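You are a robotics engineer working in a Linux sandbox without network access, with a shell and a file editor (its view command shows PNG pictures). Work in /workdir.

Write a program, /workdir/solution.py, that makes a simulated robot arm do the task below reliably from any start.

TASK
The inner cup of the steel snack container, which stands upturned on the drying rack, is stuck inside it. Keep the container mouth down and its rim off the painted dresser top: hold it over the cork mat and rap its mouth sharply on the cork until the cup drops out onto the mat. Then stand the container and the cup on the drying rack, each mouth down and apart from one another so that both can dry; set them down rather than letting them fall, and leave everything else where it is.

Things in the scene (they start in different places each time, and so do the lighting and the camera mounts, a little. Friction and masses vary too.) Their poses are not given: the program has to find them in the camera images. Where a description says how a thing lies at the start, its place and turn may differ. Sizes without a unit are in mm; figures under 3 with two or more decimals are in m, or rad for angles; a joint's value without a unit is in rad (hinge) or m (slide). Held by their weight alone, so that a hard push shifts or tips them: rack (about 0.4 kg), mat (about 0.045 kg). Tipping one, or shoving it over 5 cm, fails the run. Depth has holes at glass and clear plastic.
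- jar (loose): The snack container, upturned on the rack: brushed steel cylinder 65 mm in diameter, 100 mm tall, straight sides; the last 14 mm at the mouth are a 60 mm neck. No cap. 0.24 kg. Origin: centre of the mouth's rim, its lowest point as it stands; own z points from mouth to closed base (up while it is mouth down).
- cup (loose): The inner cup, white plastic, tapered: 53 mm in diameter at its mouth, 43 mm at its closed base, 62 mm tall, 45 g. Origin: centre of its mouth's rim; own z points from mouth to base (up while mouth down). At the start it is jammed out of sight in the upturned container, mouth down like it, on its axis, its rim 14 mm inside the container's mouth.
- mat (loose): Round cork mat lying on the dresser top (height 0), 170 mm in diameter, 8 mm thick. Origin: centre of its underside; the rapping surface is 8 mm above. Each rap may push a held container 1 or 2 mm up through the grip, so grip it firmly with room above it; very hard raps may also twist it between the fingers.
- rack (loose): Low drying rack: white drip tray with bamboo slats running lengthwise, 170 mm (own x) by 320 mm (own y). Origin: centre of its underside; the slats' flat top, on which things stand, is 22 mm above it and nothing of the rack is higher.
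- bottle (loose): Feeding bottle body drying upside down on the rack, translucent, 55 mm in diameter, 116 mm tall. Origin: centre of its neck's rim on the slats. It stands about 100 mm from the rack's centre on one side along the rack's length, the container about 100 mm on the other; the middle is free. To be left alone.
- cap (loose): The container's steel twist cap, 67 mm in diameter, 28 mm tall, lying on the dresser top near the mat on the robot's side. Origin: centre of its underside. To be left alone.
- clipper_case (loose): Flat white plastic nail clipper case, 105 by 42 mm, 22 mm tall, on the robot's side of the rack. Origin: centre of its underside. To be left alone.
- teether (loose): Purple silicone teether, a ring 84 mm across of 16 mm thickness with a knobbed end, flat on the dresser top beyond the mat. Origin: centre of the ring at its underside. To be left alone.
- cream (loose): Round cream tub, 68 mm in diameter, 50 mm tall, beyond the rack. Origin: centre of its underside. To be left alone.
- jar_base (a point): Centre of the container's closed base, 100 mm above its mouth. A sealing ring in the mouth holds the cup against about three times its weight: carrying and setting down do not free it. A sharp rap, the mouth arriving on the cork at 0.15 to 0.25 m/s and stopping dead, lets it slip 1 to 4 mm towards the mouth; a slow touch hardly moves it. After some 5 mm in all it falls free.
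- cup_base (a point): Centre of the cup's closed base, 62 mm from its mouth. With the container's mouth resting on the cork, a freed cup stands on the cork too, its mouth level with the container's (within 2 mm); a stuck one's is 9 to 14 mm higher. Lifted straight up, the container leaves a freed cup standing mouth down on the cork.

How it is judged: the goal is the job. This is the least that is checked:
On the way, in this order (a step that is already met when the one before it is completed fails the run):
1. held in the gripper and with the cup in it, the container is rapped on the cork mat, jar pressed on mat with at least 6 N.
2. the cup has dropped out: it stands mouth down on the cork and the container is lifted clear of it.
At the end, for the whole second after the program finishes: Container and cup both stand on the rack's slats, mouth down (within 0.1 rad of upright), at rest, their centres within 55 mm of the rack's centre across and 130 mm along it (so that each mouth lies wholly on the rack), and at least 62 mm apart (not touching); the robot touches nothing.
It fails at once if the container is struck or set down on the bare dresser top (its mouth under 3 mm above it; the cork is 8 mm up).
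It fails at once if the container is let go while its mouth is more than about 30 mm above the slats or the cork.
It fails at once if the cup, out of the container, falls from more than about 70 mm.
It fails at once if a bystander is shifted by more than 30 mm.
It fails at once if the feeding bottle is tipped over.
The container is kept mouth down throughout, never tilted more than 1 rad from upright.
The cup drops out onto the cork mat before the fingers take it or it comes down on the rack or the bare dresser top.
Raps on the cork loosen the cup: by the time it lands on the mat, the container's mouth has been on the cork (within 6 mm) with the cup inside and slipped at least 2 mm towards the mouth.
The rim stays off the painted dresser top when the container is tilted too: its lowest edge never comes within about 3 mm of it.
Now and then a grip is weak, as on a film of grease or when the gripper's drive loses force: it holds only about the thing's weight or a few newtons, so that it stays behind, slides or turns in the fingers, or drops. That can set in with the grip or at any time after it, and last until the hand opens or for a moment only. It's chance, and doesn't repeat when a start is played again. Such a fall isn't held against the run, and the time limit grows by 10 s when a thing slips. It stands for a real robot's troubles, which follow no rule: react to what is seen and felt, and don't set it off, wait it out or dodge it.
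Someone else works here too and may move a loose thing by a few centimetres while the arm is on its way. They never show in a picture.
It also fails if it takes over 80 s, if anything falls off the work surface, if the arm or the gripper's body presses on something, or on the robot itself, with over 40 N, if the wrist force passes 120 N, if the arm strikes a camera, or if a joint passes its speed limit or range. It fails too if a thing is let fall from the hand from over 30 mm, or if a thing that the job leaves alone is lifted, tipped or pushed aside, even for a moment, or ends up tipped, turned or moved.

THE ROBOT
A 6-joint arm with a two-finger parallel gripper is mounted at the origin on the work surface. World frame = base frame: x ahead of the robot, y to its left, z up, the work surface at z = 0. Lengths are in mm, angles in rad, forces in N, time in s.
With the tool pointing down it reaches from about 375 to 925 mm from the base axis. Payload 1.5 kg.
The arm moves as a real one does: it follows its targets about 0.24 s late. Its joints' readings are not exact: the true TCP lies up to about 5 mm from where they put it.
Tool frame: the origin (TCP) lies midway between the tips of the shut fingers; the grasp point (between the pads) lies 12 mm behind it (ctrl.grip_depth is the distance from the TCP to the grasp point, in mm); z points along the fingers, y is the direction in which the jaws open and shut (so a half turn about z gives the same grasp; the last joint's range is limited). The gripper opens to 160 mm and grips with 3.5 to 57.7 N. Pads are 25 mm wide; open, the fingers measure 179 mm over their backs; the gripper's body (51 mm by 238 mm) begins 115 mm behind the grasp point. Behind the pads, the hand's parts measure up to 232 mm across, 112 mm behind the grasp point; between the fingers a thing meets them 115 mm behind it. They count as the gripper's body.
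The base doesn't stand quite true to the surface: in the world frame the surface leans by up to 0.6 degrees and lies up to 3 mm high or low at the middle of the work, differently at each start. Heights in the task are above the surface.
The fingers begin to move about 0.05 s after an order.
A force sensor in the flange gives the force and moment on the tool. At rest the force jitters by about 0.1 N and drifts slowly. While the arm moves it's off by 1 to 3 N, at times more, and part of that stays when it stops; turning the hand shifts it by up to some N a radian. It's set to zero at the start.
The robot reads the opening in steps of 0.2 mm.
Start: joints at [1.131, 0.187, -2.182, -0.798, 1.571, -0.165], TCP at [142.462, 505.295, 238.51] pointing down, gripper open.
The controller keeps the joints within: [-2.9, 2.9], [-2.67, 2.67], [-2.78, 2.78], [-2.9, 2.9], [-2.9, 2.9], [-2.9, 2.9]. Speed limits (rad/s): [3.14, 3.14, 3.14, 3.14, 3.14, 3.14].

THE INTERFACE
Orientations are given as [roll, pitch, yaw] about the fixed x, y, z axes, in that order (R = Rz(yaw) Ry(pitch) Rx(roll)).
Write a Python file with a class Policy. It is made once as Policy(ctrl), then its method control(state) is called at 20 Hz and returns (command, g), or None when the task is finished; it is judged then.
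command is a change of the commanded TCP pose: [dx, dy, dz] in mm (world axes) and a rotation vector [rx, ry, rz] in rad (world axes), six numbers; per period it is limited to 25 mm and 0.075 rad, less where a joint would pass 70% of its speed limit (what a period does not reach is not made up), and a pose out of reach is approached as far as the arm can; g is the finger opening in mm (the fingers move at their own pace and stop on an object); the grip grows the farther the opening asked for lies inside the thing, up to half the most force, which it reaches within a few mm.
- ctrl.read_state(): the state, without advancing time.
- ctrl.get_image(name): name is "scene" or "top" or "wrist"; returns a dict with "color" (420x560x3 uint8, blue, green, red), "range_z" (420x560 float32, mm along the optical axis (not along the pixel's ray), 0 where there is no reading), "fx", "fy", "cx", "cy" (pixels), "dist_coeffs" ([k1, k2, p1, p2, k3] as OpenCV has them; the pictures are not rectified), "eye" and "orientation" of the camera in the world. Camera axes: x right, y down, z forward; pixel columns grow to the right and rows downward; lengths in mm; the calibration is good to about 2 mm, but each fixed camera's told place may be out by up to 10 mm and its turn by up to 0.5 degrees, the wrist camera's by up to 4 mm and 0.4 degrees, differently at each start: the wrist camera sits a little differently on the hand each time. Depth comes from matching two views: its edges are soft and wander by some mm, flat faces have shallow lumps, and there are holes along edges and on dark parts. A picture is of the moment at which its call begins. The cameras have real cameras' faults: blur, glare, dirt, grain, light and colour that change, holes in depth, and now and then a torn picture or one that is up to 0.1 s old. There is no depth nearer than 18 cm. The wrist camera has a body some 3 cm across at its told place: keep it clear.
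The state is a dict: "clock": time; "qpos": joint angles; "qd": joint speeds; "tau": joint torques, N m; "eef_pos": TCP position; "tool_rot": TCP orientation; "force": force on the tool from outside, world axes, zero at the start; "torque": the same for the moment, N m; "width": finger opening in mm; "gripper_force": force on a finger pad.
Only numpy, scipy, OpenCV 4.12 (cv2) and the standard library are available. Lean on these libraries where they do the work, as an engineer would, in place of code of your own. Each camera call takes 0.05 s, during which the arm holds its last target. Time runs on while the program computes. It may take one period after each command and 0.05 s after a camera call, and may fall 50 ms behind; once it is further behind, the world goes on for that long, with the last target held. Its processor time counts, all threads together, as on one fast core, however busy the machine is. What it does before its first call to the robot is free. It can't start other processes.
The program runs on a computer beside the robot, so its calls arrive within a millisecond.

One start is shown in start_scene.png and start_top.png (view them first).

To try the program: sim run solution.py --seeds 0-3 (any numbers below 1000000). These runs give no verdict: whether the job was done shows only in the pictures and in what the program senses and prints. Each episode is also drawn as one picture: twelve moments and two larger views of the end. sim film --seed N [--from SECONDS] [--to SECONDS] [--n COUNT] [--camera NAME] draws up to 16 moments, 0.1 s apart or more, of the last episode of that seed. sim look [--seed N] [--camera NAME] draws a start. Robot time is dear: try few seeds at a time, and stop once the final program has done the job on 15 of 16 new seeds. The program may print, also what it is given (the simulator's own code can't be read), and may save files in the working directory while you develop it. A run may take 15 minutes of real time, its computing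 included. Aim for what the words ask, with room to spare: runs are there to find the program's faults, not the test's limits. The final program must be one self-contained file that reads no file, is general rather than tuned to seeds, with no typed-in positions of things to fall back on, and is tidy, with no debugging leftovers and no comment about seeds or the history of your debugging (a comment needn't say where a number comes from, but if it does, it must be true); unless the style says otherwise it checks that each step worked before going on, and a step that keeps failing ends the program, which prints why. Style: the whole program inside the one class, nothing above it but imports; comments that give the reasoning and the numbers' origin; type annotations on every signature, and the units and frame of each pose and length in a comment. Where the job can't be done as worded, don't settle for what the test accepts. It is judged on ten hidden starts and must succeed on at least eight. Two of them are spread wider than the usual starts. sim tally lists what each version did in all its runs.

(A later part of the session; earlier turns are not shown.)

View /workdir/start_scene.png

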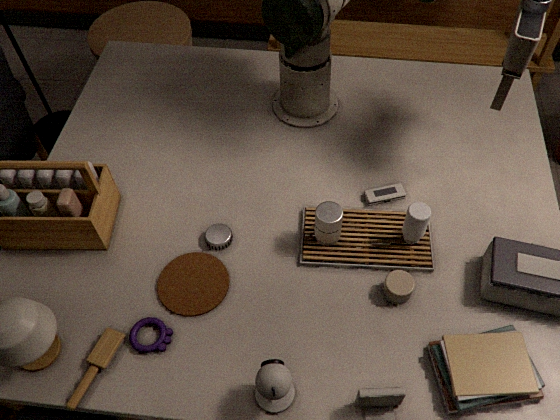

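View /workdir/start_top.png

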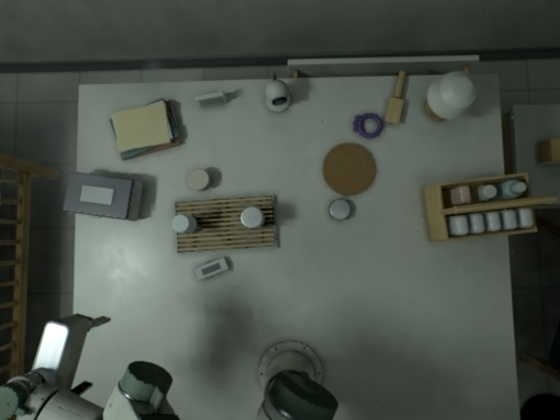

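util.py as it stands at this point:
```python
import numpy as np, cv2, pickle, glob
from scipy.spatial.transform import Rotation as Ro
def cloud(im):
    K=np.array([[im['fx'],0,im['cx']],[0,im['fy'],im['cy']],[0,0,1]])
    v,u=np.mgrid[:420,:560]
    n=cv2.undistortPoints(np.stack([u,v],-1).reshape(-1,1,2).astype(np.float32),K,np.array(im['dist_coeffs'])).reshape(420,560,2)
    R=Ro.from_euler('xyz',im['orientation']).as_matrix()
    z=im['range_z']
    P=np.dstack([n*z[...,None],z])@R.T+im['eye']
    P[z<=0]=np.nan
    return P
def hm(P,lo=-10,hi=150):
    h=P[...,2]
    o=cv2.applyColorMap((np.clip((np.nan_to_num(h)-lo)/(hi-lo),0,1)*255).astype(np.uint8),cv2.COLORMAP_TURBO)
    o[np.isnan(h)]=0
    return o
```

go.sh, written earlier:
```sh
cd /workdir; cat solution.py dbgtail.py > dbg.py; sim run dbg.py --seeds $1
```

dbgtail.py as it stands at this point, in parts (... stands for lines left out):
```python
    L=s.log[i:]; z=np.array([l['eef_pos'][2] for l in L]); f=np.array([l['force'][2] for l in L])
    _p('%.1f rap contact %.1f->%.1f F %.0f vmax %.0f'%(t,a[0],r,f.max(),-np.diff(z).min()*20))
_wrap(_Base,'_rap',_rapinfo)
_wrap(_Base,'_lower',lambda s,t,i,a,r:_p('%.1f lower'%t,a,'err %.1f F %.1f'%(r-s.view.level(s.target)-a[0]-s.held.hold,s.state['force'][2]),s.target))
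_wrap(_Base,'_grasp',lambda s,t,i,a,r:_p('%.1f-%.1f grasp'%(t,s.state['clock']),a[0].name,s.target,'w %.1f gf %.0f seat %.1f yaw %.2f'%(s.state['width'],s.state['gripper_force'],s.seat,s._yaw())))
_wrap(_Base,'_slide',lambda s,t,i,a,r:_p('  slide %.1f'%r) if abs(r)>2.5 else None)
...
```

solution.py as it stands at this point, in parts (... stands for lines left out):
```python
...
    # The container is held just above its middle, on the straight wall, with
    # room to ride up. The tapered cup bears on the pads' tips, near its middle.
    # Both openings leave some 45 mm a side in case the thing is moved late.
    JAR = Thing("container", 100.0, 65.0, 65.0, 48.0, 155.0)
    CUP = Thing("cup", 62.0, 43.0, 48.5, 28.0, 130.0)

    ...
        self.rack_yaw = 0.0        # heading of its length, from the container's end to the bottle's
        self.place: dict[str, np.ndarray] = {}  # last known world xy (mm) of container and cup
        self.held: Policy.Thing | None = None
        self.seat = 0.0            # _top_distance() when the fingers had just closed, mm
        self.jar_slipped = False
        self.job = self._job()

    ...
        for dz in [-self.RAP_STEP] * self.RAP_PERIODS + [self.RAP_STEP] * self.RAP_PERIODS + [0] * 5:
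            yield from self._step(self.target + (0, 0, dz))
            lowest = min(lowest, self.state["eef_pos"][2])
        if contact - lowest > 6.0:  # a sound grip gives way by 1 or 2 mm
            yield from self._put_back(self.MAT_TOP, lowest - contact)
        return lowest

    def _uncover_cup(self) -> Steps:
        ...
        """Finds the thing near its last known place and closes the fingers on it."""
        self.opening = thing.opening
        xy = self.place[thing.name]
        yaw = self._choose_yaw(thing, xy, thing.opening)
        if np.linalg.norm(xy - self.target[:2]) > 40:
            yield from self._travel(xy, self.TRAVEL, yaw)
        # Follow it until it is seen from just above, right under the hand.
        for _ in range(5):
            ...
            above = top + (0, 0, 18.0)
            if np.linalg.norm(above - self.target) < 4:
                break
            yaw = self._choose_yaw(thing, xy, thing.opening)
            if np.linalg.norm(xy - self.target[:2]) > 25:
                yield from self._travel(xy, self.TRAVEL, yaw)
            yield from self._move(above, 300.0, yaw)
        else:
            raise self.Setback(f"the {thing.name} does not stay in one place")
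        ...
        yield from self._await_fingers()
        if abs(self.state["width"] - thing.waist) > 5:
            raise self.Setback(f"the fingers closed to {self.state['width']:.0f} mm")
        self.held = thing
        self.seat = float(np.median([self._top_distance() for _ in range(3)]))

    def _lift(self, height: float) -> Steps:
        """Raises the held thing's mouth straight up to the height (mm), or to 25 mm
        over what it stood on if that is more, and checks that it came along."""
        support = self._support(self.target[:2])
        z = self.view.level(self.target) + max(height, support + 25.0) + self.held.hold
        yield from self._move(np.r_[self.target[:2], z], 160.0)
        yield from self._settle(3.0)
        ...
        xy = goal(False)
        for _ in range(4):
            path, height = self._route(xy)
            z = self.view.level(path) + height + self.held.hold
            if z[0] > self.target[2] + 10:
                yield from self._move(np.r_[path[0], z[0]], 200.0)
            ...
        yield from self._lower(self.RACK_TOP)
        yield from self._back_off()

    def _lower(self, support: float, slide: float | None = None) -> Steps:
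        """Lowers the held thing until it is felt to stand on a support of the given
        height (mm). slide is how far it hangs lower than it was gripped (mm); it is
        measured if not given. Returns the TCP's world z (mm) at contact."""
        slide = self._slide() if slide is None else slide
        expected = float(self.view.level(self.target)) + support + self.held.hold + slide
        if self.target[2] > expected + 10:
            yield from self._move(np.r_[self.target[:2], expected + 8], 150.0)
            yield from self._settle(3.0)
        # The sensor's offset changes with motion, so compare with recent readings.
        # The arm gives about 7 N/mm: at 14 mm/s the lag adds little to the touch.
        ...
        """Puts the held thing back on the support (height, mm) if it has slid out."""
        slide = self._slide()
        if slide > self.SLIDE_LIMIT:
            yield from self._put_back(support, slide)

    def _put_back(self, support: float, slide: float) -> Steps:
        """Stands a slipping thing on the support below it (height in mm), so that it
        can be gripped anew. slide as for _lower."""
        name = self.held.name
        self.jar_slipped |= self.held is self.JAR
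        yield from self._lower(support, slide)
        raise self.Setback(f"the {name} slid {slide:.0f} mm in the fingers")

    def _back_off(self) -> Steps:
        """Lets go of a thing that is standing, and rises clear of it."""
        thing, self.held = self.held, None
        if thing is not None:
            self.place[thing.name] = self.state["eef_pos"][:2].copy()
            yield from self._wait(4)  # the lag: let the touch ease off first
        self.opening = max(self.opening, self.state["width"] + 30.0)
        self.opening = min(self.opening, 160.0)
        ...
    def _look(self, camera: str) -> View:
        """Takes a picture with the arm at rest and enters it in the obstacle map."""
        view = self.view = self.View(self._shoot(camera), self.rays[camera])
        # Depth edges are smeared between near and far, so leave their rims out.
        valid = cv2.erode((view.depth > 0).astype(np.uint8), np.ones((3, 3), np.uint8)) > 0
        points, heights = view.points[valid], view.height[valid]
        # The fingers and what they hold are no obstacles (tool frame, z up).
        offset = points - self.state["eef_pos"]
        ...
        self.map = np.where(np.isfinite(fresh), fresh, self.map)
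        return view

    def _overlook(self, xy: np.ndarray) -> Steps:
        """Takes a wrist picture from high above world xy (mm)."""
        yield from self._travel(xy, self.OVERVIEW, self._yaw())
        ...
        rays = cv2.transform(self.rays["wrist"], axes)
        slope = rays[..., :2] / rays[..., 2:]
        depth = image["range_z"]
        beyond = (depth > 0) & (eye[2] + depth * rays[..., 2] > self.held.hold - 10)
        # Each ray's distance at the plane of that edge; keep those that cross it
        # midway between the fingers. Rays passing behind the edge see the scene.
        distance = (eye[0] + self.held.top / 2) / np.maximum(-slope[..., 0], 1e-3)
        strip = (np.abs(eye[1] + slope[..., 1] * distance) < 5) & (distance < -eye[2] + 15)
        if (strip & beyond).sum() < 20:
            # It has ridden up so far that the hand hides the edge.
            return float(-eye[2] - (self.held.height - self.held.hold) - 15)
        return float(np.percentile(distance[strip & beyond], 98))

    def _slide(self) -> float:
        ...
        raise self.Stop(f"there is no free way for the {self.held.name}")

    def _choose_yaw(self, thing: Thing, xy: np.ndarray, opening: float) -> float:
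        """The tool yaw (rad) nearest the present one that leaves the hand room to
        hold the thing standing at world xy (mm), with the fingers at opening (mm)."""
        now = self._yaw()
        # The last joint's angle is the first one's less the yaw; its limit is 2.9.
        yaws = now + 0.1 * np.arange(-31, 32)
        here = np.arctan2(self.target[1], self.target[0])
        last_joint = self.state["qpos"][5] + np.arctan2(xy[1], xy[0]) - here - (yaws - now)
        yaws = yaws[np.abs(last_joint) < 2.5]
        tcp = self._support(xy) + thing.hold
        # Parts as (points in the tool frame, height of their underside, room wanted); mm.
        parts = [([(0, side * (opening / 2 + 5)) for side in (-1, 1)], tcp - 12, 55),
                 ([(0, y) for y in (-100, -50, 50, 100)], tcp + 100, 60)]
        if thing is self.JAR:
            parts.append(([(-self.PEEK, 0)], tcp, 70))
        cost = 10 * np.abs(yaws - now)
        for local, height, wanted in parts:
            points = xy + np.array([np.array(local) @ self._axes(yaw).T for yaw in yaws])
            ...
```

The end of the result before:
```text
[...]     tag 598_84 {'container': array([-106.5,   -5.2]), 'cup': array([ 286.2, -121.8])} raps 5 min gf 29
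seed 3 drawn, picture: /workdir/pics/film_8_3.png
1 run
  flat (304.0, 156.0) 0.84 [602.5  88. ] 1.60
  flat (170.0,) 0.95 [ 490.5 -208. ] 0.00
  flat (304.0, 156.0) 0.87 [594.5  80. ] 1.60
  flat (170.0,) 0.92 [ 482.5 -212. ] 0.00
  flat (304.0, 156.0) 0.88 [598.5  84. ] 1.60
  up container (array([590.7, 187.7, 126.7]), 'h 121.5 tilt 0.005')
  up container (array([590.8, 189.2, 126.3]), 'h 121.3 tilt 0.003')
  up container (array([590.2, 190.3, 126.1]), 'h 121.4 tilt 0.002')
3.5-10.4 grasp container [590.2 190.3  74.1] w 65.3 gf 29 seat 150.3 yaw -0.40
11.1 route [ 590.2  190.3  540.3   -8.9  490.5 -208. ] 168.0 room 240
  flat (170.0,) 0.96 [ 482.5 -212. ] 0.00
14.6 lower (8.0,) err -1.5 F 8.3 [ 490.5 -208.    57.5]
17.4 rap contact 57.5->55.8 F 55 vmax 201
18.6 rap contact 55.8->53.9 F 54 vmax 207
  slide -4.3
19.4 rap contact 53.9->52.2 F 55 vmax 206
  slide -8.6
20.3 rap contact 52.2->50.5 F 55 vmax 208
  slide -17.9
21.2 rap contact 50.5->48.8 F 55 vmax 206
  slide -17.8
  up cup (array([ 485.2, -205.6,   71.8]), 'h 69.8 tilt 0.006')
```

```bash
cd /workdir; cat > show.py <<'E'
from util import *
import sys
log,ims,m=pickle.load(open(f'data/r_{sys.argv[1]}.pkl','rb'))
cv2.imwrite('map.png',cv2.resize(hm(np.dstack([m]*3),-10,200),None,fx=4,fy=4,interpolation=0))
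t0,t1=(float(sys.argv[2]),float(sys.argv[3])) if len(sys.argv)>2 else (0,99)
T=[]
sel=[x for x in ims if t0<=x[0]<=t1 and x[1]=='wrist']
sel=[x for i,x in enumerate(sel) if i==0 or x[0]!=sel[i-1][0]]
for t,n,im,st in sel[:15]:
    o=np.hstack([im['color'],hm(cloud(im),-10,200)]); cv2.putText(o,'%.2f'%t,(5,25),0,1,(0,255,255),2); T.append(cv2.resize(o,None,fx=.6,fy=.6,interpolation=cv2.INTER_AREA))
while len(T)%3: T.append(T[0]*0)
cv2.imwrite('m.png',np.vstack([np.hstack(T[i:i+3]) for i in range(0,len(T),3)]))
E
python3 show.py 598_84
```

View /workdir/map.png

View /workdir/m.png

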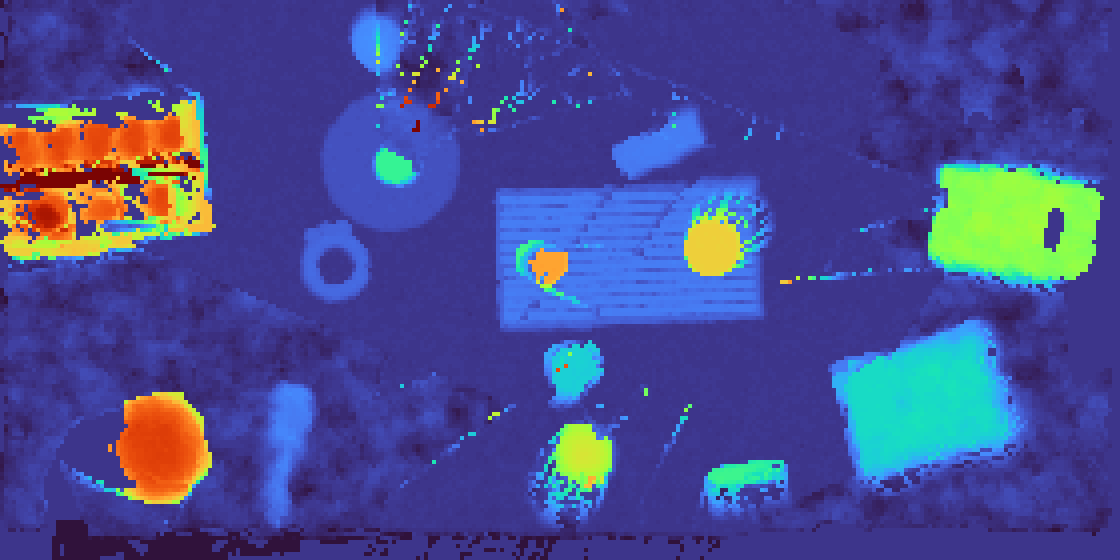

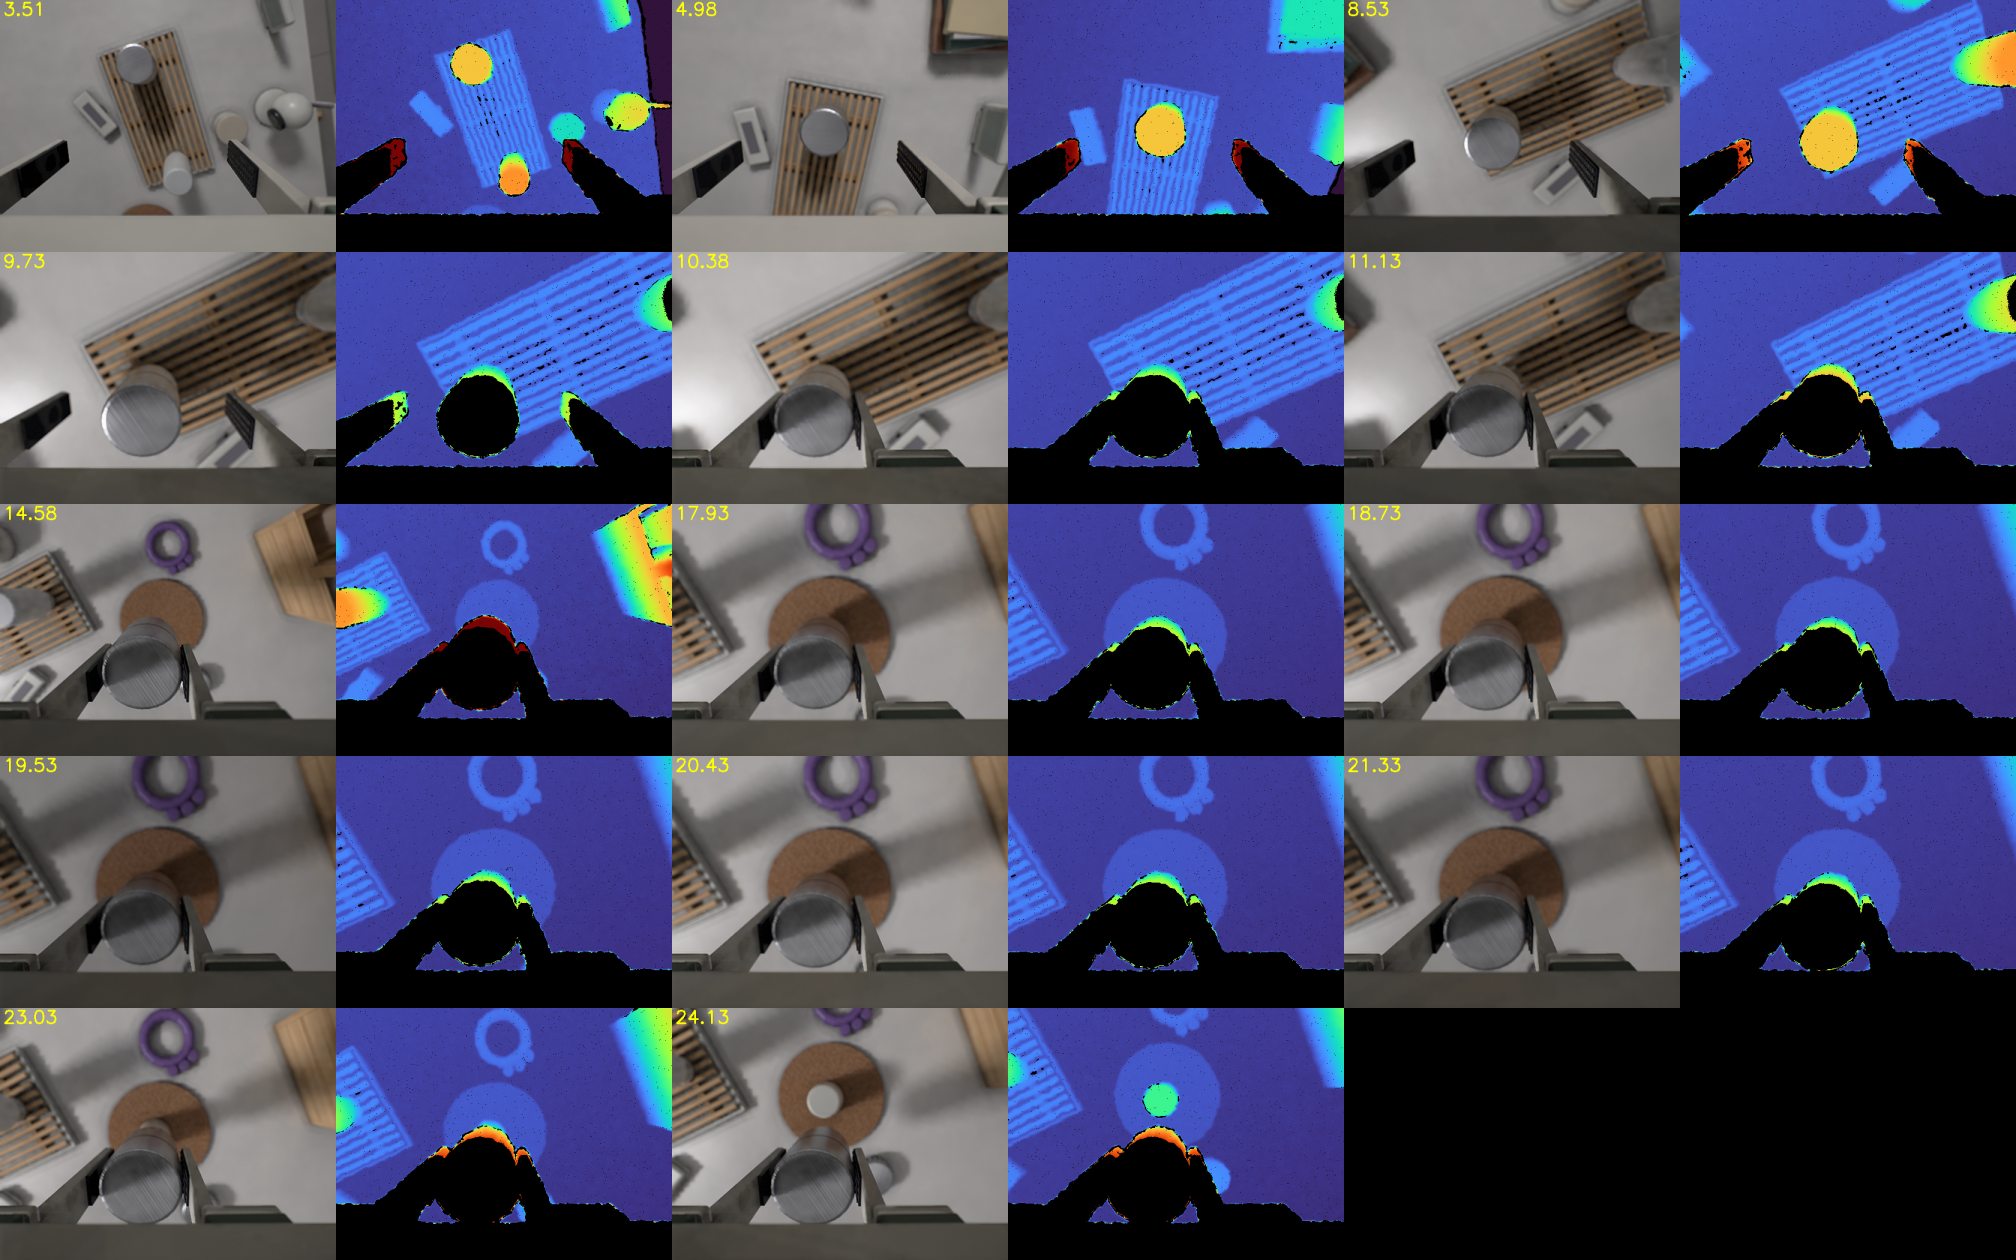

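```bash
cd /workdir; cat > ed.py <<'E'
def edit(pairs,f='solution.py'):
    s=open(f).read()
    for a,b in pairs:
        assert s.count(a)==1,(s.count(a),a)
        s=s.replace(a,b)
    open(f,'w').write(s)
E
cat > e1.py <<'E'
from ed import edit
edit([
('65.0, 65.0, 48.0, 155.0','65.0, 65.0, 54.0, 155.0'),
('''        # Depth edges are smeared between near and far, so leave their rims out.
        valid = cv2.erode((view.depth > 0).astype(np.uint8), np.ones((3, 3), np.uint8)) > 0
''','''        # Depth edges are smeared between near and far into points that hang in the
        # air: leave out pixels near a hole or a step (2.5 %, well over the noise).
        step = cv2.morphologyEx(view.depth, cv2.MORPH_GRADIENT, np.ones((5, 5), np.uint8))
        valid = step < 0.025 * view.depth
'''),
('''        self.seat = 0.0            # _top_distance() when the fingers had just closed, mm
''','''        self.hold = 0.0            # TCP above the held thing's mouth, mm
        self.seat = 0.0            # what _top_distance() gives while it sits so, mm
'''),
('''        self.held = thing
        self.seat = float(np.median([self._top_distance() for _ in range(3)]))
''','''        self.held, self.hold = thing, thing.hold
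        self.seat = float(np.median([self._top_distance() for _ in range(3)]))
        self._mark(xy, 45.0, self._support(xy))
'''),
('''            yaw = self._choose_yaw(thing, xy, thing.opening)
            if np.linalg.norm(xy - self.target[:2]) > 25:
                yield''','''            if np.linalg.norm(xy - self.target[:2]) > 25:
                yaw = self._choose_yaw(thing, xy, thing.opening)
                yield'''),
('''        if contact - lowest > 6.0:  # a sound grip gives way by 1 or 2 mm
            yield from self._put_back(self.MAT_TOP, lowest - contact)
''','''        self.hold += lowest - contact
        self.seat += lowest - contact
        # A sound grip gives way by 1 or 2 mm; 25 mm in all would bring the pads
        # down to the neck.
        if contact - lowest > 6.0 or self.hold < self.JAR.hold - 25:
            yield from self._put_back(self.MAT_TOP, "rode up in the fingers")
'''),
('max(height, support + 25.0) + self.held.hold','max(height, support + 25.0) + self.hold'),
('self.view.level(path) + height + self.held.hold','self.view.level(path) + height + self.hold'),
('''    def _lower(self, support: float, slide: float | None = None) -> Steps:
        """Lowers the held thing until it is felt to stand on a support of the given
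        height (mm). slide is how far it hangs lower than it was gripped (mm); it is
        measured if not given. Returns the TCP's world z (mm) at contact."""
        slide = self._slide() if slide is None else slide
        expected = float(self.view.level(self.target)) + support + self.held.hold + slide
        if self.target[2] > expected + 10:
            yield from self._move(np.r_[self.target[:2], expected + 8], 150.0)
''','''    def _lower(self, support: float) -> Steps:
        """Lowers the held thing until it is felt to stand on a support of the given
        height (mm). Returns the TCP's world z (mm) at contact."""
        expected = float(self.view.level(self.target)) + support + self.hold
        # Go quickly to 7 mm short of the earliest contact, then feel for it.
        brink = expected + max(self._slide(), 0.0) + 7
        if self.target[2] > brink + 2:
            yield from self._move(np.r_[self.target[:2], brink], 150.0)
'''),
('''            yield from self._put_back(support, slide)

    def _put_back(self, support: float, slide: float) -> Steps:
        """Stands a slipping thing on the support below it (height in mm), so that it
        can be gripped anew. slide as for _lower."""
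''','''            yield from self._put_back(support, f"slid {slide:.0f} mm in the fingers")

    def _put_back(self, support: float, why: str) -> Steps:
        """Stands a slipping thing on the support below it (height in mm), so that it
        can be gripped anew."""
'''),
('''        yield from self._lower(support, slide)
        raise self.Setback(f"the {name} slid {slide:.0f} mm in the fingers")''','''        yield from self._lower(support)
        raise self.Setback(f"the {name} {why}")'''),
('''            self.place[thing.name] = self.state["eef_pos"][:2].copy()
''','''            xy = self.place[thing.name] = self.state["eef_pos"][:2].copy()
            self._mark(xy, thing.waist / 2, self._support(xy) + thing.height)
'''),
('''    def _overlook(self''','''    def _mark(self, xy: np.ndarray, radius: float, height: float) -> None:
        """Sets the obstacle map to height within radius of world xy; all in mm."""
        cells = self.MAP_CORNER + self.MAP_CELL * (np.moveaxis(np.indices(self.MAP_SHAPE), 0, -1) + 0.5)
        self.map[np.linalg.norm(cells - xy, axis=-1) < radius] = height

    def _overlook(self'''),
('rays[..., 2] > self.held.hold - 10)','rays[..., 2] > self.hold - 10)'),
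('''            # It has ridden up so far that the hand hides the edge.
            return float(-eye[2] - (self.held.height - self.held.hold) - 15)
''','''            # It sits so deep that the hand hides the edge: go by where it should be.
            return float(-eye[2] - (self.held.height - self.hold))
'''),
('''        """The tool yaw (rad) nearest the present one that leaves the hand room to
        hold the thing standing at world xy (mm), with the fingers at opening (mm)."""
        now = self._yaw()
        # The last joint's angle is the first one's less the yaw; its limit is 2.9.
        yaws = now + 0.1 * np.arange(-31, 32)
        here = np.arctan2(self.target[1], self.target[0])
        last_joint = self.state["qpos"][5] + np.arctan2(xy[1], xy[0]) - here - (yaws - now)
        yaws = yaws[np.abs(last_joint) < 2.5]
''','''        """A tool yaw (rad) that leaves the hand room to hold the thing standing at
        world xy (mm), with the fingers at opening (mm).

        Jaws in line with the base are preferred: a rap makes the arm give outwards,
        and that way the pads' faces, not their friction, keep the container upright.
        """
        preferred = np.arctan2(xy[1], xy[0]) + np.pi / 2
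        # The last joint is near -1.5 there, so this range keeps it within 2.5 of zero
        # and still spans the half turn after which grasps repeat.
        yaws = preferred + 0.1 * np.arange(-22, 10)
'''),
('cost = 10 * np.abs(yaws - now)','cost = 10 * np.abs(yaws - preferred)'),
])
edit([('-a[0]-s.held.hold','-a[0]-s.hold')],'dbgtail.py')
E
python3 e1.py; rm data/r_*; bash go.sh 0-3; tail -n 100 data/r_*.txt
```

```text
seed 0: ran (37.33 s, 0.53 s of it while the program computed)
  peaks (forces smoothed over 0.04 s; joint_speed as a share of its limit): {'wrist_N': 40.9, 'joint_speed': 0.38}
  printed:
    Done: container and cup stand mouth down on the rack.
    tag 474_208 {'container': array([-94.3,   2.1]), 'cup': array([ 5.3, -4. ])} raps 5 min gf 26
seed 1: ran (38.38 s, 0.47 s of it while the program computed)
  peaks (forces smoothed over 0.04 s; joint_speed as a share of its limit): {'wrist_N': 36.24, 'joint_speed': 0.36}
  printed:
    Done: container and cup stand mouth down on the rack.
    tag 518_-148 {'container': array([-101.7,   -1.5]), 'cup': array([4.5, 0.9])} raps 5 min gf 29
seed 2: ran (40.61 s, 0.56 s of it while the program computed)
  peaks (forces smoothed over 0.04 s; joint_speed as a share of its limit): {'wrist_N': 30.73, 'joint_speed': 0.3}
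  printed:
    Done: container and cup stand mouth down on the rack.
    tag 526_116 {'container': array([-115.5,    1.5]), 'cup': array([-1.4,  2.1])} raps 5 min gf 29
seed 3: stopped at 50.00 s: the program stopped with an error, or used up its computing time (50.0 s, 0.45 s of it while the program computed)
  peaks (forces smoothed over 0.04 s; joint_speed as a share of its limit): {'wrist_N': 45.62, 'joint_speed': 0.29}
  printed:
    Traceback (most recent call last):
      File "/workdir/dbg.py", line 831, in control
        _pk.dump((s.log,s.ims,s.map),open(f'/workdir/data/r_{tag}.pkl','wb'))
        ~~~~~~~~^^^^^^^^^^^^^^^^^^^^^^^^^^^^^^^^^^^^^^^^^^^^^^^^^^^^^^^^^^^^^
    OSError: [Errno 27] File too large
    48.3 s, the final check: the container had to be set down again.
    Done: container and cup stand mouth down on the rack.
seed 0 drawn, picture: /workdir/pics/film_12_0.png
seed 1 drawn, picture: /workdir/pics/film_12_1.png
seed 2 drawn, picture: /workdir/pics/film_12_2.png
seed 3 drawn, picture: /workdir/pics/film_12_3.png
4 run
==> data/r_474_208.txt <==
  flat (304.0, 156.0) 0.84 [470.5 216. ] 1.28
  flat (170.0,) 0.95 [622.5 -96. ] 0.00
  flat (304.0, 156.0) 0.85 [478.5 216. ] 1.28
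  flat (170.0,) 0.92 [634.5 -96. ] 0.00
  flat (304.0, 156.0) 0.94 [474.5 212. ] 1.28
  up container (array([447.2, 117. , 128.7]), 'h 122.2 tilt 0.006')
  up container (array([450.4, 116.7, 128.1]), 'h 122.2 tilt 0.003')
  up container (array([450.8, 116.7, 127.9]), 'h 122.2 tilt 0.004')
2.9-7.0 grasp container [450.8 116.7  81.9] w 65.1 gf 29 seat 154.7 yaw 1.83
7.8 route [450.8 116.7 523.   24.  622.5 -96. ] 55.0 room 110
  flat (170.0,) 0.97 [ 630.5 -104. ] 0.00
9.7 lower (8.0,) err 0.4 F 4.5 [622.5 -96.   67.5]
11.2 rap contact 67.5->65.7 F 48 vmax 209
12.5 rap contact 65.7->63.7 F 50 vmax 211
13.3 rap contact 63.7->60.7 F 51 vmax 212
  slide 5.2
14.1 rap contact 60.7->61.8 F 42 vmax 210
15.0 rap contact 61.8->59.9 F 51 vmax 211
  slide 3.3
  up cup (array([623.1, -94.2,  75.2]), 'h 70.2 tilt 0.018')
17.6 route [ 613.4 -155.3  513.6 -163.1  445.8  116.2] 55.0 room 45
  flat (304.0, 156.0) 0.92 [478.5 212. ] 1.28
  slide 3.1
20.4 lower (22.0,) err 0.8 F 7.3 [445.8 116.2  74.7]
  up cup (array([622.3, -94.4,  75.5]), 'h 70.2 tilt 0.010')
  up cup (array([622.8, -94.2,  75.3]), 'h 70.1 tilt 0.008')
23.3-27.7 grasp cup [622.8 -94.2  41.3] w 46.3 gf 29 seat 165.4 yaw 1.42
28.6 route [622.8 -94.2 601.4 109.7 478.5 212. ] 95.0 room 65
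  flat (304.0, 156.0) 0.93 [478.5 212. ] 1.28
31.5 lower (22.0,) err 0.2 F 5.4 [478.5 212.   56.6]
  flat (304.0, 156.0) 0.93 [474.5 208. ] 1.28
  up container (array([445.4, 118.2, 128.9]), 'h 122.2 tilt 0.007')
  up cup (array([479.8, 211.9,  91.3]), 'h 84.5 tilt 0.007')

==> data/r_518_-148.txt <==
  flat (304.0, 156.0) 0.90 [ 526.5 -148. ] 1.92
  flat (170.0,) 0.96 [462.5 296. ] 0.00
  flat (304.0, 156.0) 0.88 [ 510.5 -132. ] 1.92
  flat (170.0,) 0.93 [446.5 312. ] 0.00
  flat (304.0, 156.0) 0.93 [ 518.5 -148. ] 1.84
  up container (array([487.9, -47.9, 124.4]), 'h 122.0 tilt 0.003')
  up container (array([489. , -48.9, 124.5]), 'h 122.1 tilt 0.003')
  up container (array([489. , -48.4, 124.3]), 'h 122.1 tilt 0.001')
3.9-7.9 grasp container [489.  -48.4  78.3] w 65.3 gf 29 seat 154.7 yaw 1.47
8.7 route [489.  -48.4 475.7 123.8 462.5 296. ] 55.0 room 176
  flat (170.0,) 0.96 [458.5 296. ] 0.00
11.0 lower (8.0,) err 0.5 F 7.8 [462.5 296.   64.9]
12.6 rap contact 64.9->63.1 F 53 vmax 203
13.8 rap contact 63.1->61.0 F 52 vmax 205
14.6 rap contact 61.0->59.1 F 55 vmax 207
15.4 rap contact 59.1->57.4 F 53 vmax 207
  slide 2.9
16.2 rap contact 57.4->55.5 F 53 vmax 207
  slide 2.5
  up cup (array([458. , 294.2,  72.3]), 'h 70.0 tilt 0.016')
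18.7 route [494.8 245.5 508.2  22.7 491.9 -51.6] 55.0 room 45
  flat (304.0, 156.0) 0.76 [ 526.5 -136. ] 5.06
  slide 2.9
20.8 lower (22.0,) err 1.1 F 8.1 [491.9 -51.6  69.7]
  up cup (array([458. , 294.2,  72.9]), 'h 70.2 tilt 0.006')
  up cup (array([457.9, 295.1,  72.5]), 'h 70.2 tilt 0.003')
23.6-28.2 grasp cup [457.9 295.1  38.5] w 46.5 gf 29 seat 164.3 yaw 2.14
29.1 route [ 457.9  295.1  625.5   11.   528.2 -140.7] 55.0 room 64
  flat (304.0, 156.0) 0.92 [ 522.5 -152. ] 4.98
32.2 route [ 528.2 -140.7  525.4 -146.3  522.5 -152. ] 55.0 room 66
  flat (304.0, 156.0) 0.91 [ 522.5 -156. ] 4.98
32.9 lower (22.0,) err 0.4 F 10.7 [ 522.5 -152.    52.4]
  flat (304.0, 156.0) 0.93 [ 518.5 -148. ] 4.98
  up container (array([490. , -50.4, 124.5]), 'h 122.1 tilt 0.006')
  up cup (array([ 520.5, -152.1,   86.7]), 'h 84.1 tilt 0.018')

==> data/r_526_116.txt <==
  flat (304.0, 156.0) 0.85 [522.5 128. ] 1.28
  flat (170.0,) 0.96 [ 650.5 -156. ] 0.00
  flat (304.0, 156.0) 0.83 [526.5 116. ] 1.28
  flat (170.0,) 0.92 [ 654.5 -164. ] 0.00
  flat (304.0, 156.0) 0.87 [526.5 116. ] 1.32
  up container (array([549.1, 215. , 126.9]), 'h 121.2 tilt 0.006')
  up container (array([550.2, 217. , 126.2]), 'h 121.2 tilt 0.005')
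  up container (array([550.8, 216.9, 125.9]), 'h 121.1 tilt 0.004')
3.2-7.3 grasp container [550.8 216.9  79.9] w 64.8 gf 29 seat 156.0 yaw 1.94
8.0 route [ 550.8  216.9  581.4  107.7  650.5 -156. ] 55.0 room 68
  flat (170.0,) 0.97 [ 650.5 -176. ] 0.00
10.5 route [ 650.5 -156.   650.5 -169.   650.5 -176. ] 55.0 room 202
  flat (170.0,) 0.97 [ 650.5 -176. ] 0.00
11.1 lower (8.0,) err -0.6 F 1.9 [ 650.5 -176.    63.6]
12.8 rap contact 63.6->61.5 F 48 vmax 213
14.0 rap contact 61.5->59.3 F 48 vmax 216
14.8 rap contact 59.3->57.0 F 48 vmax 219
15.6 rap contact 57.0->54.7 F 48 vmax 220
16.4 rap contact 54.7->52.4 F 49 vmax 221
  slide 2.9
  up cup (array([ 651. , -174.6,   71.9]), 'h 69.6 tilt 0.004')
18.9 route [ 634.8 -233.9  388.5  -10.5  551.3  212.9] 55.0 room 43
  flat (304.0, 156.0) 0.73 [526.5 132. ] 4.42
22.7 route [551.3 212.9 553.2 220.3 555.2 227.8] 55.0 room 104
  flat (304.0, 156.0) 0.66 [526.5 140. ] 4.42
23.3 lower (22.0,) err 0.1 F 2.1 [555.2 227.8  69.2]
  up cup (array([ 650.8, -173.7,   72.4]), 'h 69.6 tilt 0.007')
  up cup (array([ 651.2, -174. ,   71.6]), 'h 69.5 tilt 0.010')
26.2-30.9 grasp cup [ 651.2 -174.    37.6] w 46.3 gf 29 seat 164.3 yaw 1.31
31.8 route [ 651.2 -174.   605.7   50.6  526.5  140. ] 55.0 room 61
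  flat (304.0, 156.0) 0.80 [526.5 116. ] 4.46
34.2 route [526.5 140.  526.5 122.  526.5 116. ] 55.0 room 61
  flat (304.0, 156.0) 0.77 [526.5 116. ] 4.46
  slide 2.6
34.9 lower (22.0,) err -0.3 F 6.4 [526.5 116.   52.8]
  flat (304.0, 156.0) 0.83 [526.5 116. ] 4.46
  up container (array([556.6, 227.5, 127.1]), 'h 121.2 tilt 0.005')
  up cup (array([528.9, 116.9,  88.7]), 'h 83.6 tilt 0.021')
```

View /workdir/pics/film_12_3.png

```bash
cd /workdir; ls -la data; python3 show.py 526_116 18 40; python3 -c "
from util import *
np.set_printoptions(precision=1,suppress=True,linewidth=200)
log,ims,m=pickle.load(open('data/r_474_208.pkl','rb'))
for l in log:
    if 12.4<l['clock']<15.1 or 27<l['clock']<28.5: print('%.2f'%l['clock'],l['cmd'],l['eef_pos'],l['force'],'%.1f %.1f'%(l['width'],l['gripper_force']))
"
```

View /workdir/m.png

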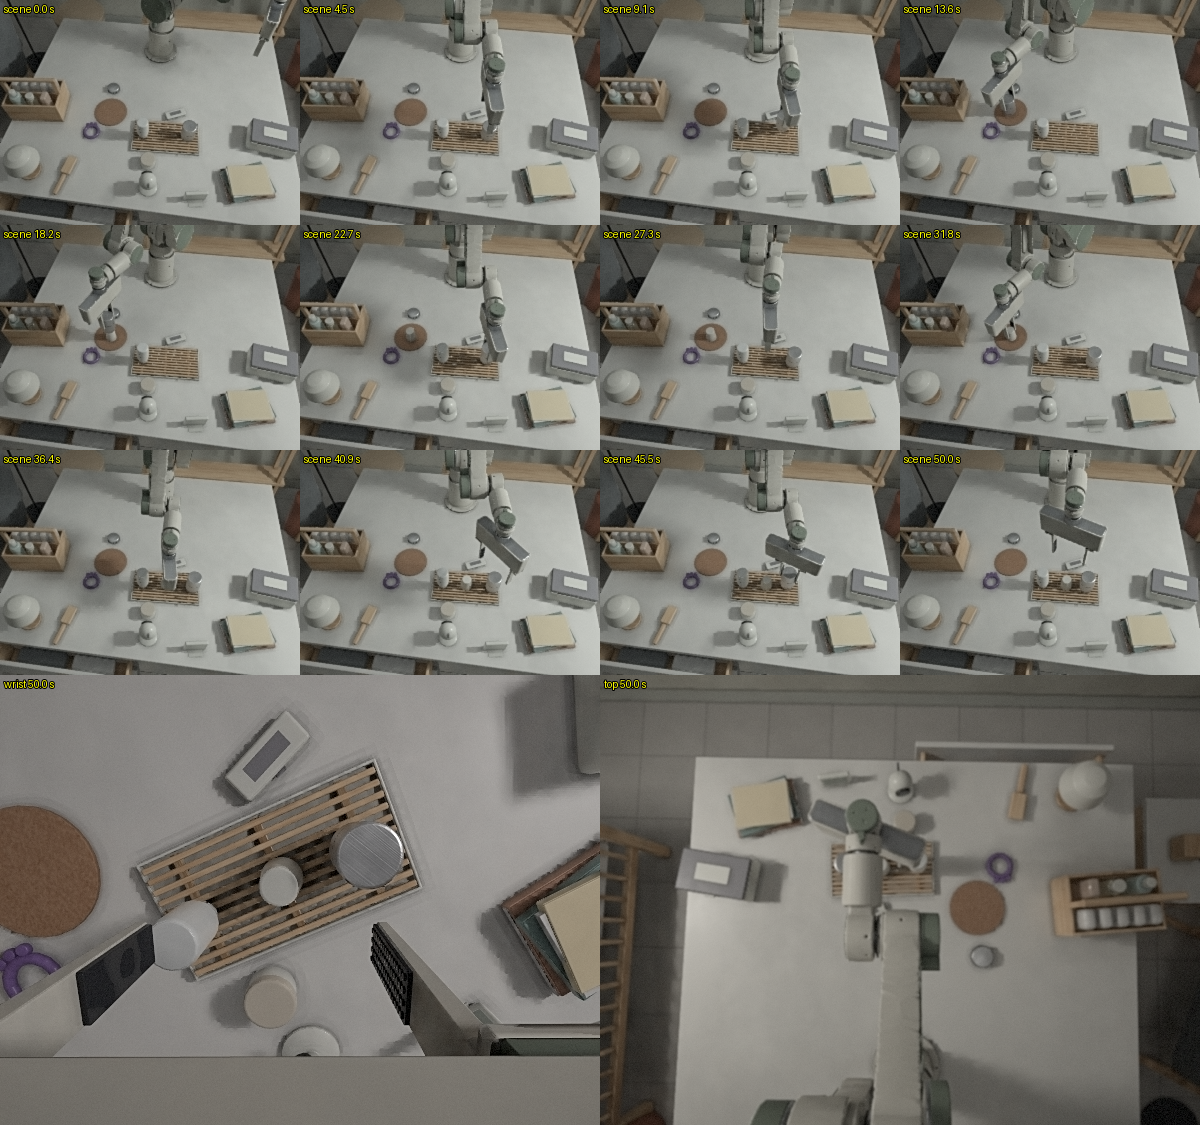

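```text
total 366632
drwxr-xr-x 2 agent agent     4096 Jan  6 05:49 .
drwxr-xr-x 4 agent agent     4096 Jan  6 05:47 ..
-rw-r--r-- 1 agent agent 54624274 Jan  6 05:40 p1.pkl
-rw-r--r-- 1 agent agent 54891655 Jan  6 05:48 r_474_208.pkl
-rw-r--r-- 1 agent agent     1659 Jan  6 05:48 r_474_208.txt
-rw-r--r-- 1 agent agent 53258097 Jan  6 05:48 r_518_-148.pkl
-rw-r--r-- 1 agent agent     1793 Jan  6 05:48 r_518_-148.txt
-rw-r--r-- 1 agent agent 56575440 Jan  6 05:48 r_526_116.pkl
-rw-r--r-- 1 agent agent     2008 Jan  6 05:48 r_526_116.txt
-rw-r--r-- 1 agent agent 67108864 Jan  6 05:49 r_598_84.pkl
-rw-r--r-- 1 agent agent 14821427 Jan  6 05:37 s_1799213866462569408.pkl
-rw-r--r-- 1 agent agent 14821427 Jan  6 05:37 s_1799213866574101928.pkl
-rw-r--r-- 1 agent agent 14821427 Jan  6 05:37 s_1799213866624250954.pkl
-rw-r--r-- 1 agent agent 14821427 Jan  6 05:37 s_1799213867421041534.pkl
-rw-r--r-- 1 agent agent 14821427 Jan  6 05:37 s_1799213873517620955.pkl
-rw-r--r-- 1 agent agent 14821427 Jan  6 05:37 s_1799213873708666691.pkl
12.42 [622.5 -96.   94.5] [622.9 -95.9  82.7] [-1.3  1.4 -1.9] 65.3 28.8
12.47 [622.5 -96.   93.6] [625.2 -97.3  89.7] [-0.  -0.1 -0.1] 65.3 28.8
12.52 [622.5 -96.   92.7] [625.2 -97.   92.6] [ 0.2  0.3 -2.2] 65.3 28.8
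12.57 [622.5 -96.   79.7] [623.9 -96.3  93. ] [-1.   1.4 -3.4] 65.3 28.8
12.67 [622.5 -96.   66.7] [623.  -96.6  93. ] [-1.  -0.4 -3.3] 65.3 28.8
12.72 [622.5 -96.   53.7] [623.  -96.3  92.9] [-1.   0.6 -3.7] 65.3 28.8
12.77 [622.5 -96.   40.7] [623.7 -96.3  92.2] [-1.5  0.7 -1.5] 65.3 28.8
12.82 [622.5 -96.   53.7] [625.6 -96.9  89.2] [-0.4 -0.1 -0.3] 65.3 28.8
12.87 [622.5 -96.   66.7] [626.1 -97.3  82. ] [-0.6 -0.5 -0.5] 65.3 28.8
12.92 [622.5 -96.   79.7] [625.  -96.9  71.5] [ 0.1 -0.7 -2.8] 65.3 28.8
12.97 [622.5 -96.   92.7] [624.4 -97.   63.7] [-19.3   4.3  49.6] 65.1 28.9
13.02 [622.5 -96.   92.7] [627.  -97.7  63.9] [-7.4  1.6 33.7] 65.1 28.9
13.07 [622.5 -96.   92.7] [625.4 -97.2  64. ] [ 4.3 -0.1  0.4] 65.1 28.8
13.12 [622.5 -96.   92.7] [620.3 -96.   65.2] [-3.6  0.  -7. ] 65.1 28.8
13.17 [622.5 -96.   92.7] [619.3 -94.9  71.2] [-3.4  1.7 -5.4] 65.1 28.8
13.22 [622.5 -96.   92.7] [622.5 -95.9  80.5] [-0.7  0.4 -1.1] 65.1 28.8
13.27 [622.5 -96.   91.7] [624.8 -97.2  87.4] [-0.4 -0.6 -0.4] 65.1 28.8
13.32 [622.5 -96.   90.7] [624.8 -96.9  90.4] [-0.2 -0.5 -1.3] 65.1 28.8
13.37 [622.5 -96.   77.7] [623.7 -96.3  91. ] [-1.3  0.9 -2.6] 65.1 28.8
13.47 [622.5 -96.   64.7] [622.9 -96.5  91. ] [-1.1  0.4 -3.1] 65.1 28.8
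13.52 [622.5 -96.   51.7] [622.7 -96.2  90.8] [-1.5  1.1 -2.5] 65.1 28.8
13.57 [622.5 -96.   38.7] [623.6 -96.3  90.2] [-2.3  0.6 -1.4] 65.1 28.8
13.62 [622.5 -96.   51.7] [625.6 -97.   87.3] [-0.4  0.3 -0.2] 65.1 28.8
13.67 [622.5 -96.   64.7] [626.  -97.3  80.1] [-0.   0.2 -0.1] 65.1 28.8
13.72 [622.5 -96.   77.7] [625.  -96.9  69.5] [-0.1  0.6 -2.5] 65.1 28.8
13.77 [622.5 -96.   90.7] [624.4 -97.   61.7] [-20.4   5.1  50.9] 65.1 28.9
13.82 [622.5 -96.   90.7] [626.9 -97.7  61.8] [-8.1  1.5 33.9] 65.1 28.9
13.87 [622.5 -96.   90.7] [623.9 -96.5  60.7] [0.8 0.4 1.1] 64.8 26.6
13.92 [622.5 -96.   90.7] [619.4 -95.6  62.4] [-3.8 -0.4 -6.8] 64.8 26.0
13.97 [622.5 -96.   90.7] [619.7 -95.3  69.6] [-3.2  0.4 -3.7] 64.8 28.8
14.02 [622.5 -96.   90.7] [622.9 -96.   78.8] [-0.7  0.5 -0.8] 64.8 28.8
14.07 [622.5 -96.   90. ] [624.8 -96.9  85.4] [-0.1  0.1  0.1] 64.8 28.9
14.12 [622.5 -96.   88.4] [624.7 -96.9  88.3] [-0.1 -0.6 -1.2] 64.8 28.8
14.17 [622.5 -96.   87.7] [623.6 -96.3  89. ] [-1.2  0.9 -2.3] 64.8 28.8
14.22 [622.5 -96.   74.7] [622.9 -96.2  89.1] [-1.2  0.1 -3.1] 64.8 28.8
14.42 [622.5 -96.   61.7] [622.5 -96.2  88.1] [-0.5  0.3 -2.7] 64.8 28.8
14.47 [622.5 -96.   48.7] [622.4 -96.2  87.7] [-1.3 -0.2 -3. ] 64.8 28.8
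14.52 [622.5 -96.   35.7] [623.7 -96.4  87.2] [-1.6  0.7 -1.1] 64.8 28.8
14.57 [622.5 -96.   48.7] [625.8 -96.9  84.3] [-0.1 -0.2  1. ] 64.8 28.8
14.62 [622.5 -96.   61.7] [626.  -97.2  76.9] [-0.4 -0.4 -0.2] 64.8 28.8
14.67 [622.5 -96.   74.7] [625.  -97.   66.4] [-0.9 -0.3  1.9] 64.8 28.9
14.72 [622.5 -96.   87.7] [627.1 -98.   61.8] [-16.3   3.2  42. ] 64.8 29.0
14.77 [622.5 -96.   87.7] [629.6 -98.7  61.8] [-7.3  1.3 40. ] 64.8 29.0
14.82 [622.5 -96.   87.7] [628.7 -98.3  62.1] [ 5.3 -1.1  7.5] 64.8 28.8
14.87 [622.5 -96.   87.7] [622.9 -97.1  62.7] [-2.7 -1.2 -6.4] 64.8 28.8
14.92 [622.5 -96.   87.7] [619.9 -95.1  66.6] [-2.7  1.1 -7.2] 64.8 28.8
14.97 [622.5 -96.   87.7] [621.7 -95.6  74.3] [-2.   0.8 -2.2] 64.8 28.8
15.02 [622.5 -96.   88.2] [624.2 -97.1  81.2] [-0.3 -1.4 -0.9] 64.8 28.8
15.07 [622.5 -96.   88.8] [624.5 -97.   84.6] [-0.6 -0.2 -1.2] 64.8 28.8
27.02 [622.8 -94.2  41.3] [622.2 -94.5  42.6] [-0.6  0.   0.3] 129.9 0.0
27.12 [622.8 -94.2  41.3] [623.1 -94.8  42.6] [-0.6  0.4 -0.5] 129.9 0.0
27.17 [622.8 -94.2  41.3] [623.3 -94.8  42.5] [-0.8  0.3 -0.1] 125.6 0.0
27.22 [622.8 -94.2  41.3] [623.3 -94.9  42.4] [-0.9  0.4 -0.2] 117.4 0.0
27.27 [622.8 -94.2  41.3] [623.2 -94.8  42.2] [-0.7  0.6  0.1] 108.0 0.0
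27.32 [622.8 -94.2  41.3] [623.2 -94.8  42. ] [-0.8  0.4 -0.3] 98.1 0.0
27.37 [622.8 -94.2  41.3] [623.1 -94.8  41.9] [-0.5  0.2 -0.4] 88.0 0.0
27.42 [622.8 -94.2  41.3] [623.1 -94.8  41.7] [-0.7  0.3  0.2] 77.8 0.0
27.47 [622.8 -94.2  41.3] [623.1 -94.8  41.6] [-0.8  0.3  0.1] 67.7 0.0
27.52 [622.8 -94.2  41.3] [623.1 -94.7  41.6] [-0.6  0.7  0.2] 57.6 0.0
27.57 [622.8 -94.2  41.3] [623.  -94.6  41.5] [-0.3 -0.2 -0.5] 47.5 1.0
27.62 [622.8 -94.2  41.3] [623.1 -94.6  41.5] [-1.1  0.5  0.4] 46.3 28.8
27.67 [622.8 -94.2  42.4] [623.1 -94.6  41.5] [-1.4  0.2  0.8] 46.3 28.8
27.87 [622.8 -94.2  45.7] [623.1 -94.6  41.5] [-1.3 -0.1  1. ] 46.3 28.8
27.92 [622.8 -94.2  50.9] [623.1 -94.6  41.5] [-1.3  0.1  1.2] 46.3 28.8
27.97 [622.8 -94.2  57.4] [623.1 -94.5  41.5] [-1.5 -0.   0.6] 46.3 28.8
28.02 [622.8 -94.2  64.7] [622.9 -94.4  41.5] [-0.4  0.8 -0.9] 46.3 28.8
28.07 [622.8 -94.2  71.9] [622.1 -94.2  42.2] [-0.8  0.2 -1.8] 46.3 28.8
28.12 [622.8 -94.2  78.5] [622.  -94.2  45. ] [-1.4  0.5 -1.8] 46.3 28.8
28.17 [622.8 -94.2  83.6] [622.6 -94.3  49.7] [-0.5  0.8 -1.6] 46.3 28.8
28.22 [622.8 -94.2  87. ] [623.2 -94.5  55.7] [-1.5  0.6 -1.1] 46.3 28.8
28.27 [622.8 -94.2  88.1] [623.7 -94.6  62.3] [-1.6  0.3 -1.3] 46.3 28.8
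28.32 [622.8 -94.2  88.1] [624.1 -94.7  69. ] [-1.1  0.6 -0.5] 46.3 28.8
28.37 [622.8 -94.2  88.1] [624.4 -94.8  75.1] [-1.2  0.4  0.4] 46.3 28.8
28.42 [622.8 -94.2  88.1] [624.5 -94.8  80.1] [-1.7  0.3  0.9] 46.3 28.8
28.47 [622.8 -94.2  88.1] [624.3 -94.7  83.5] [-0.7  0.1  0.1] 46.3 28.8
```

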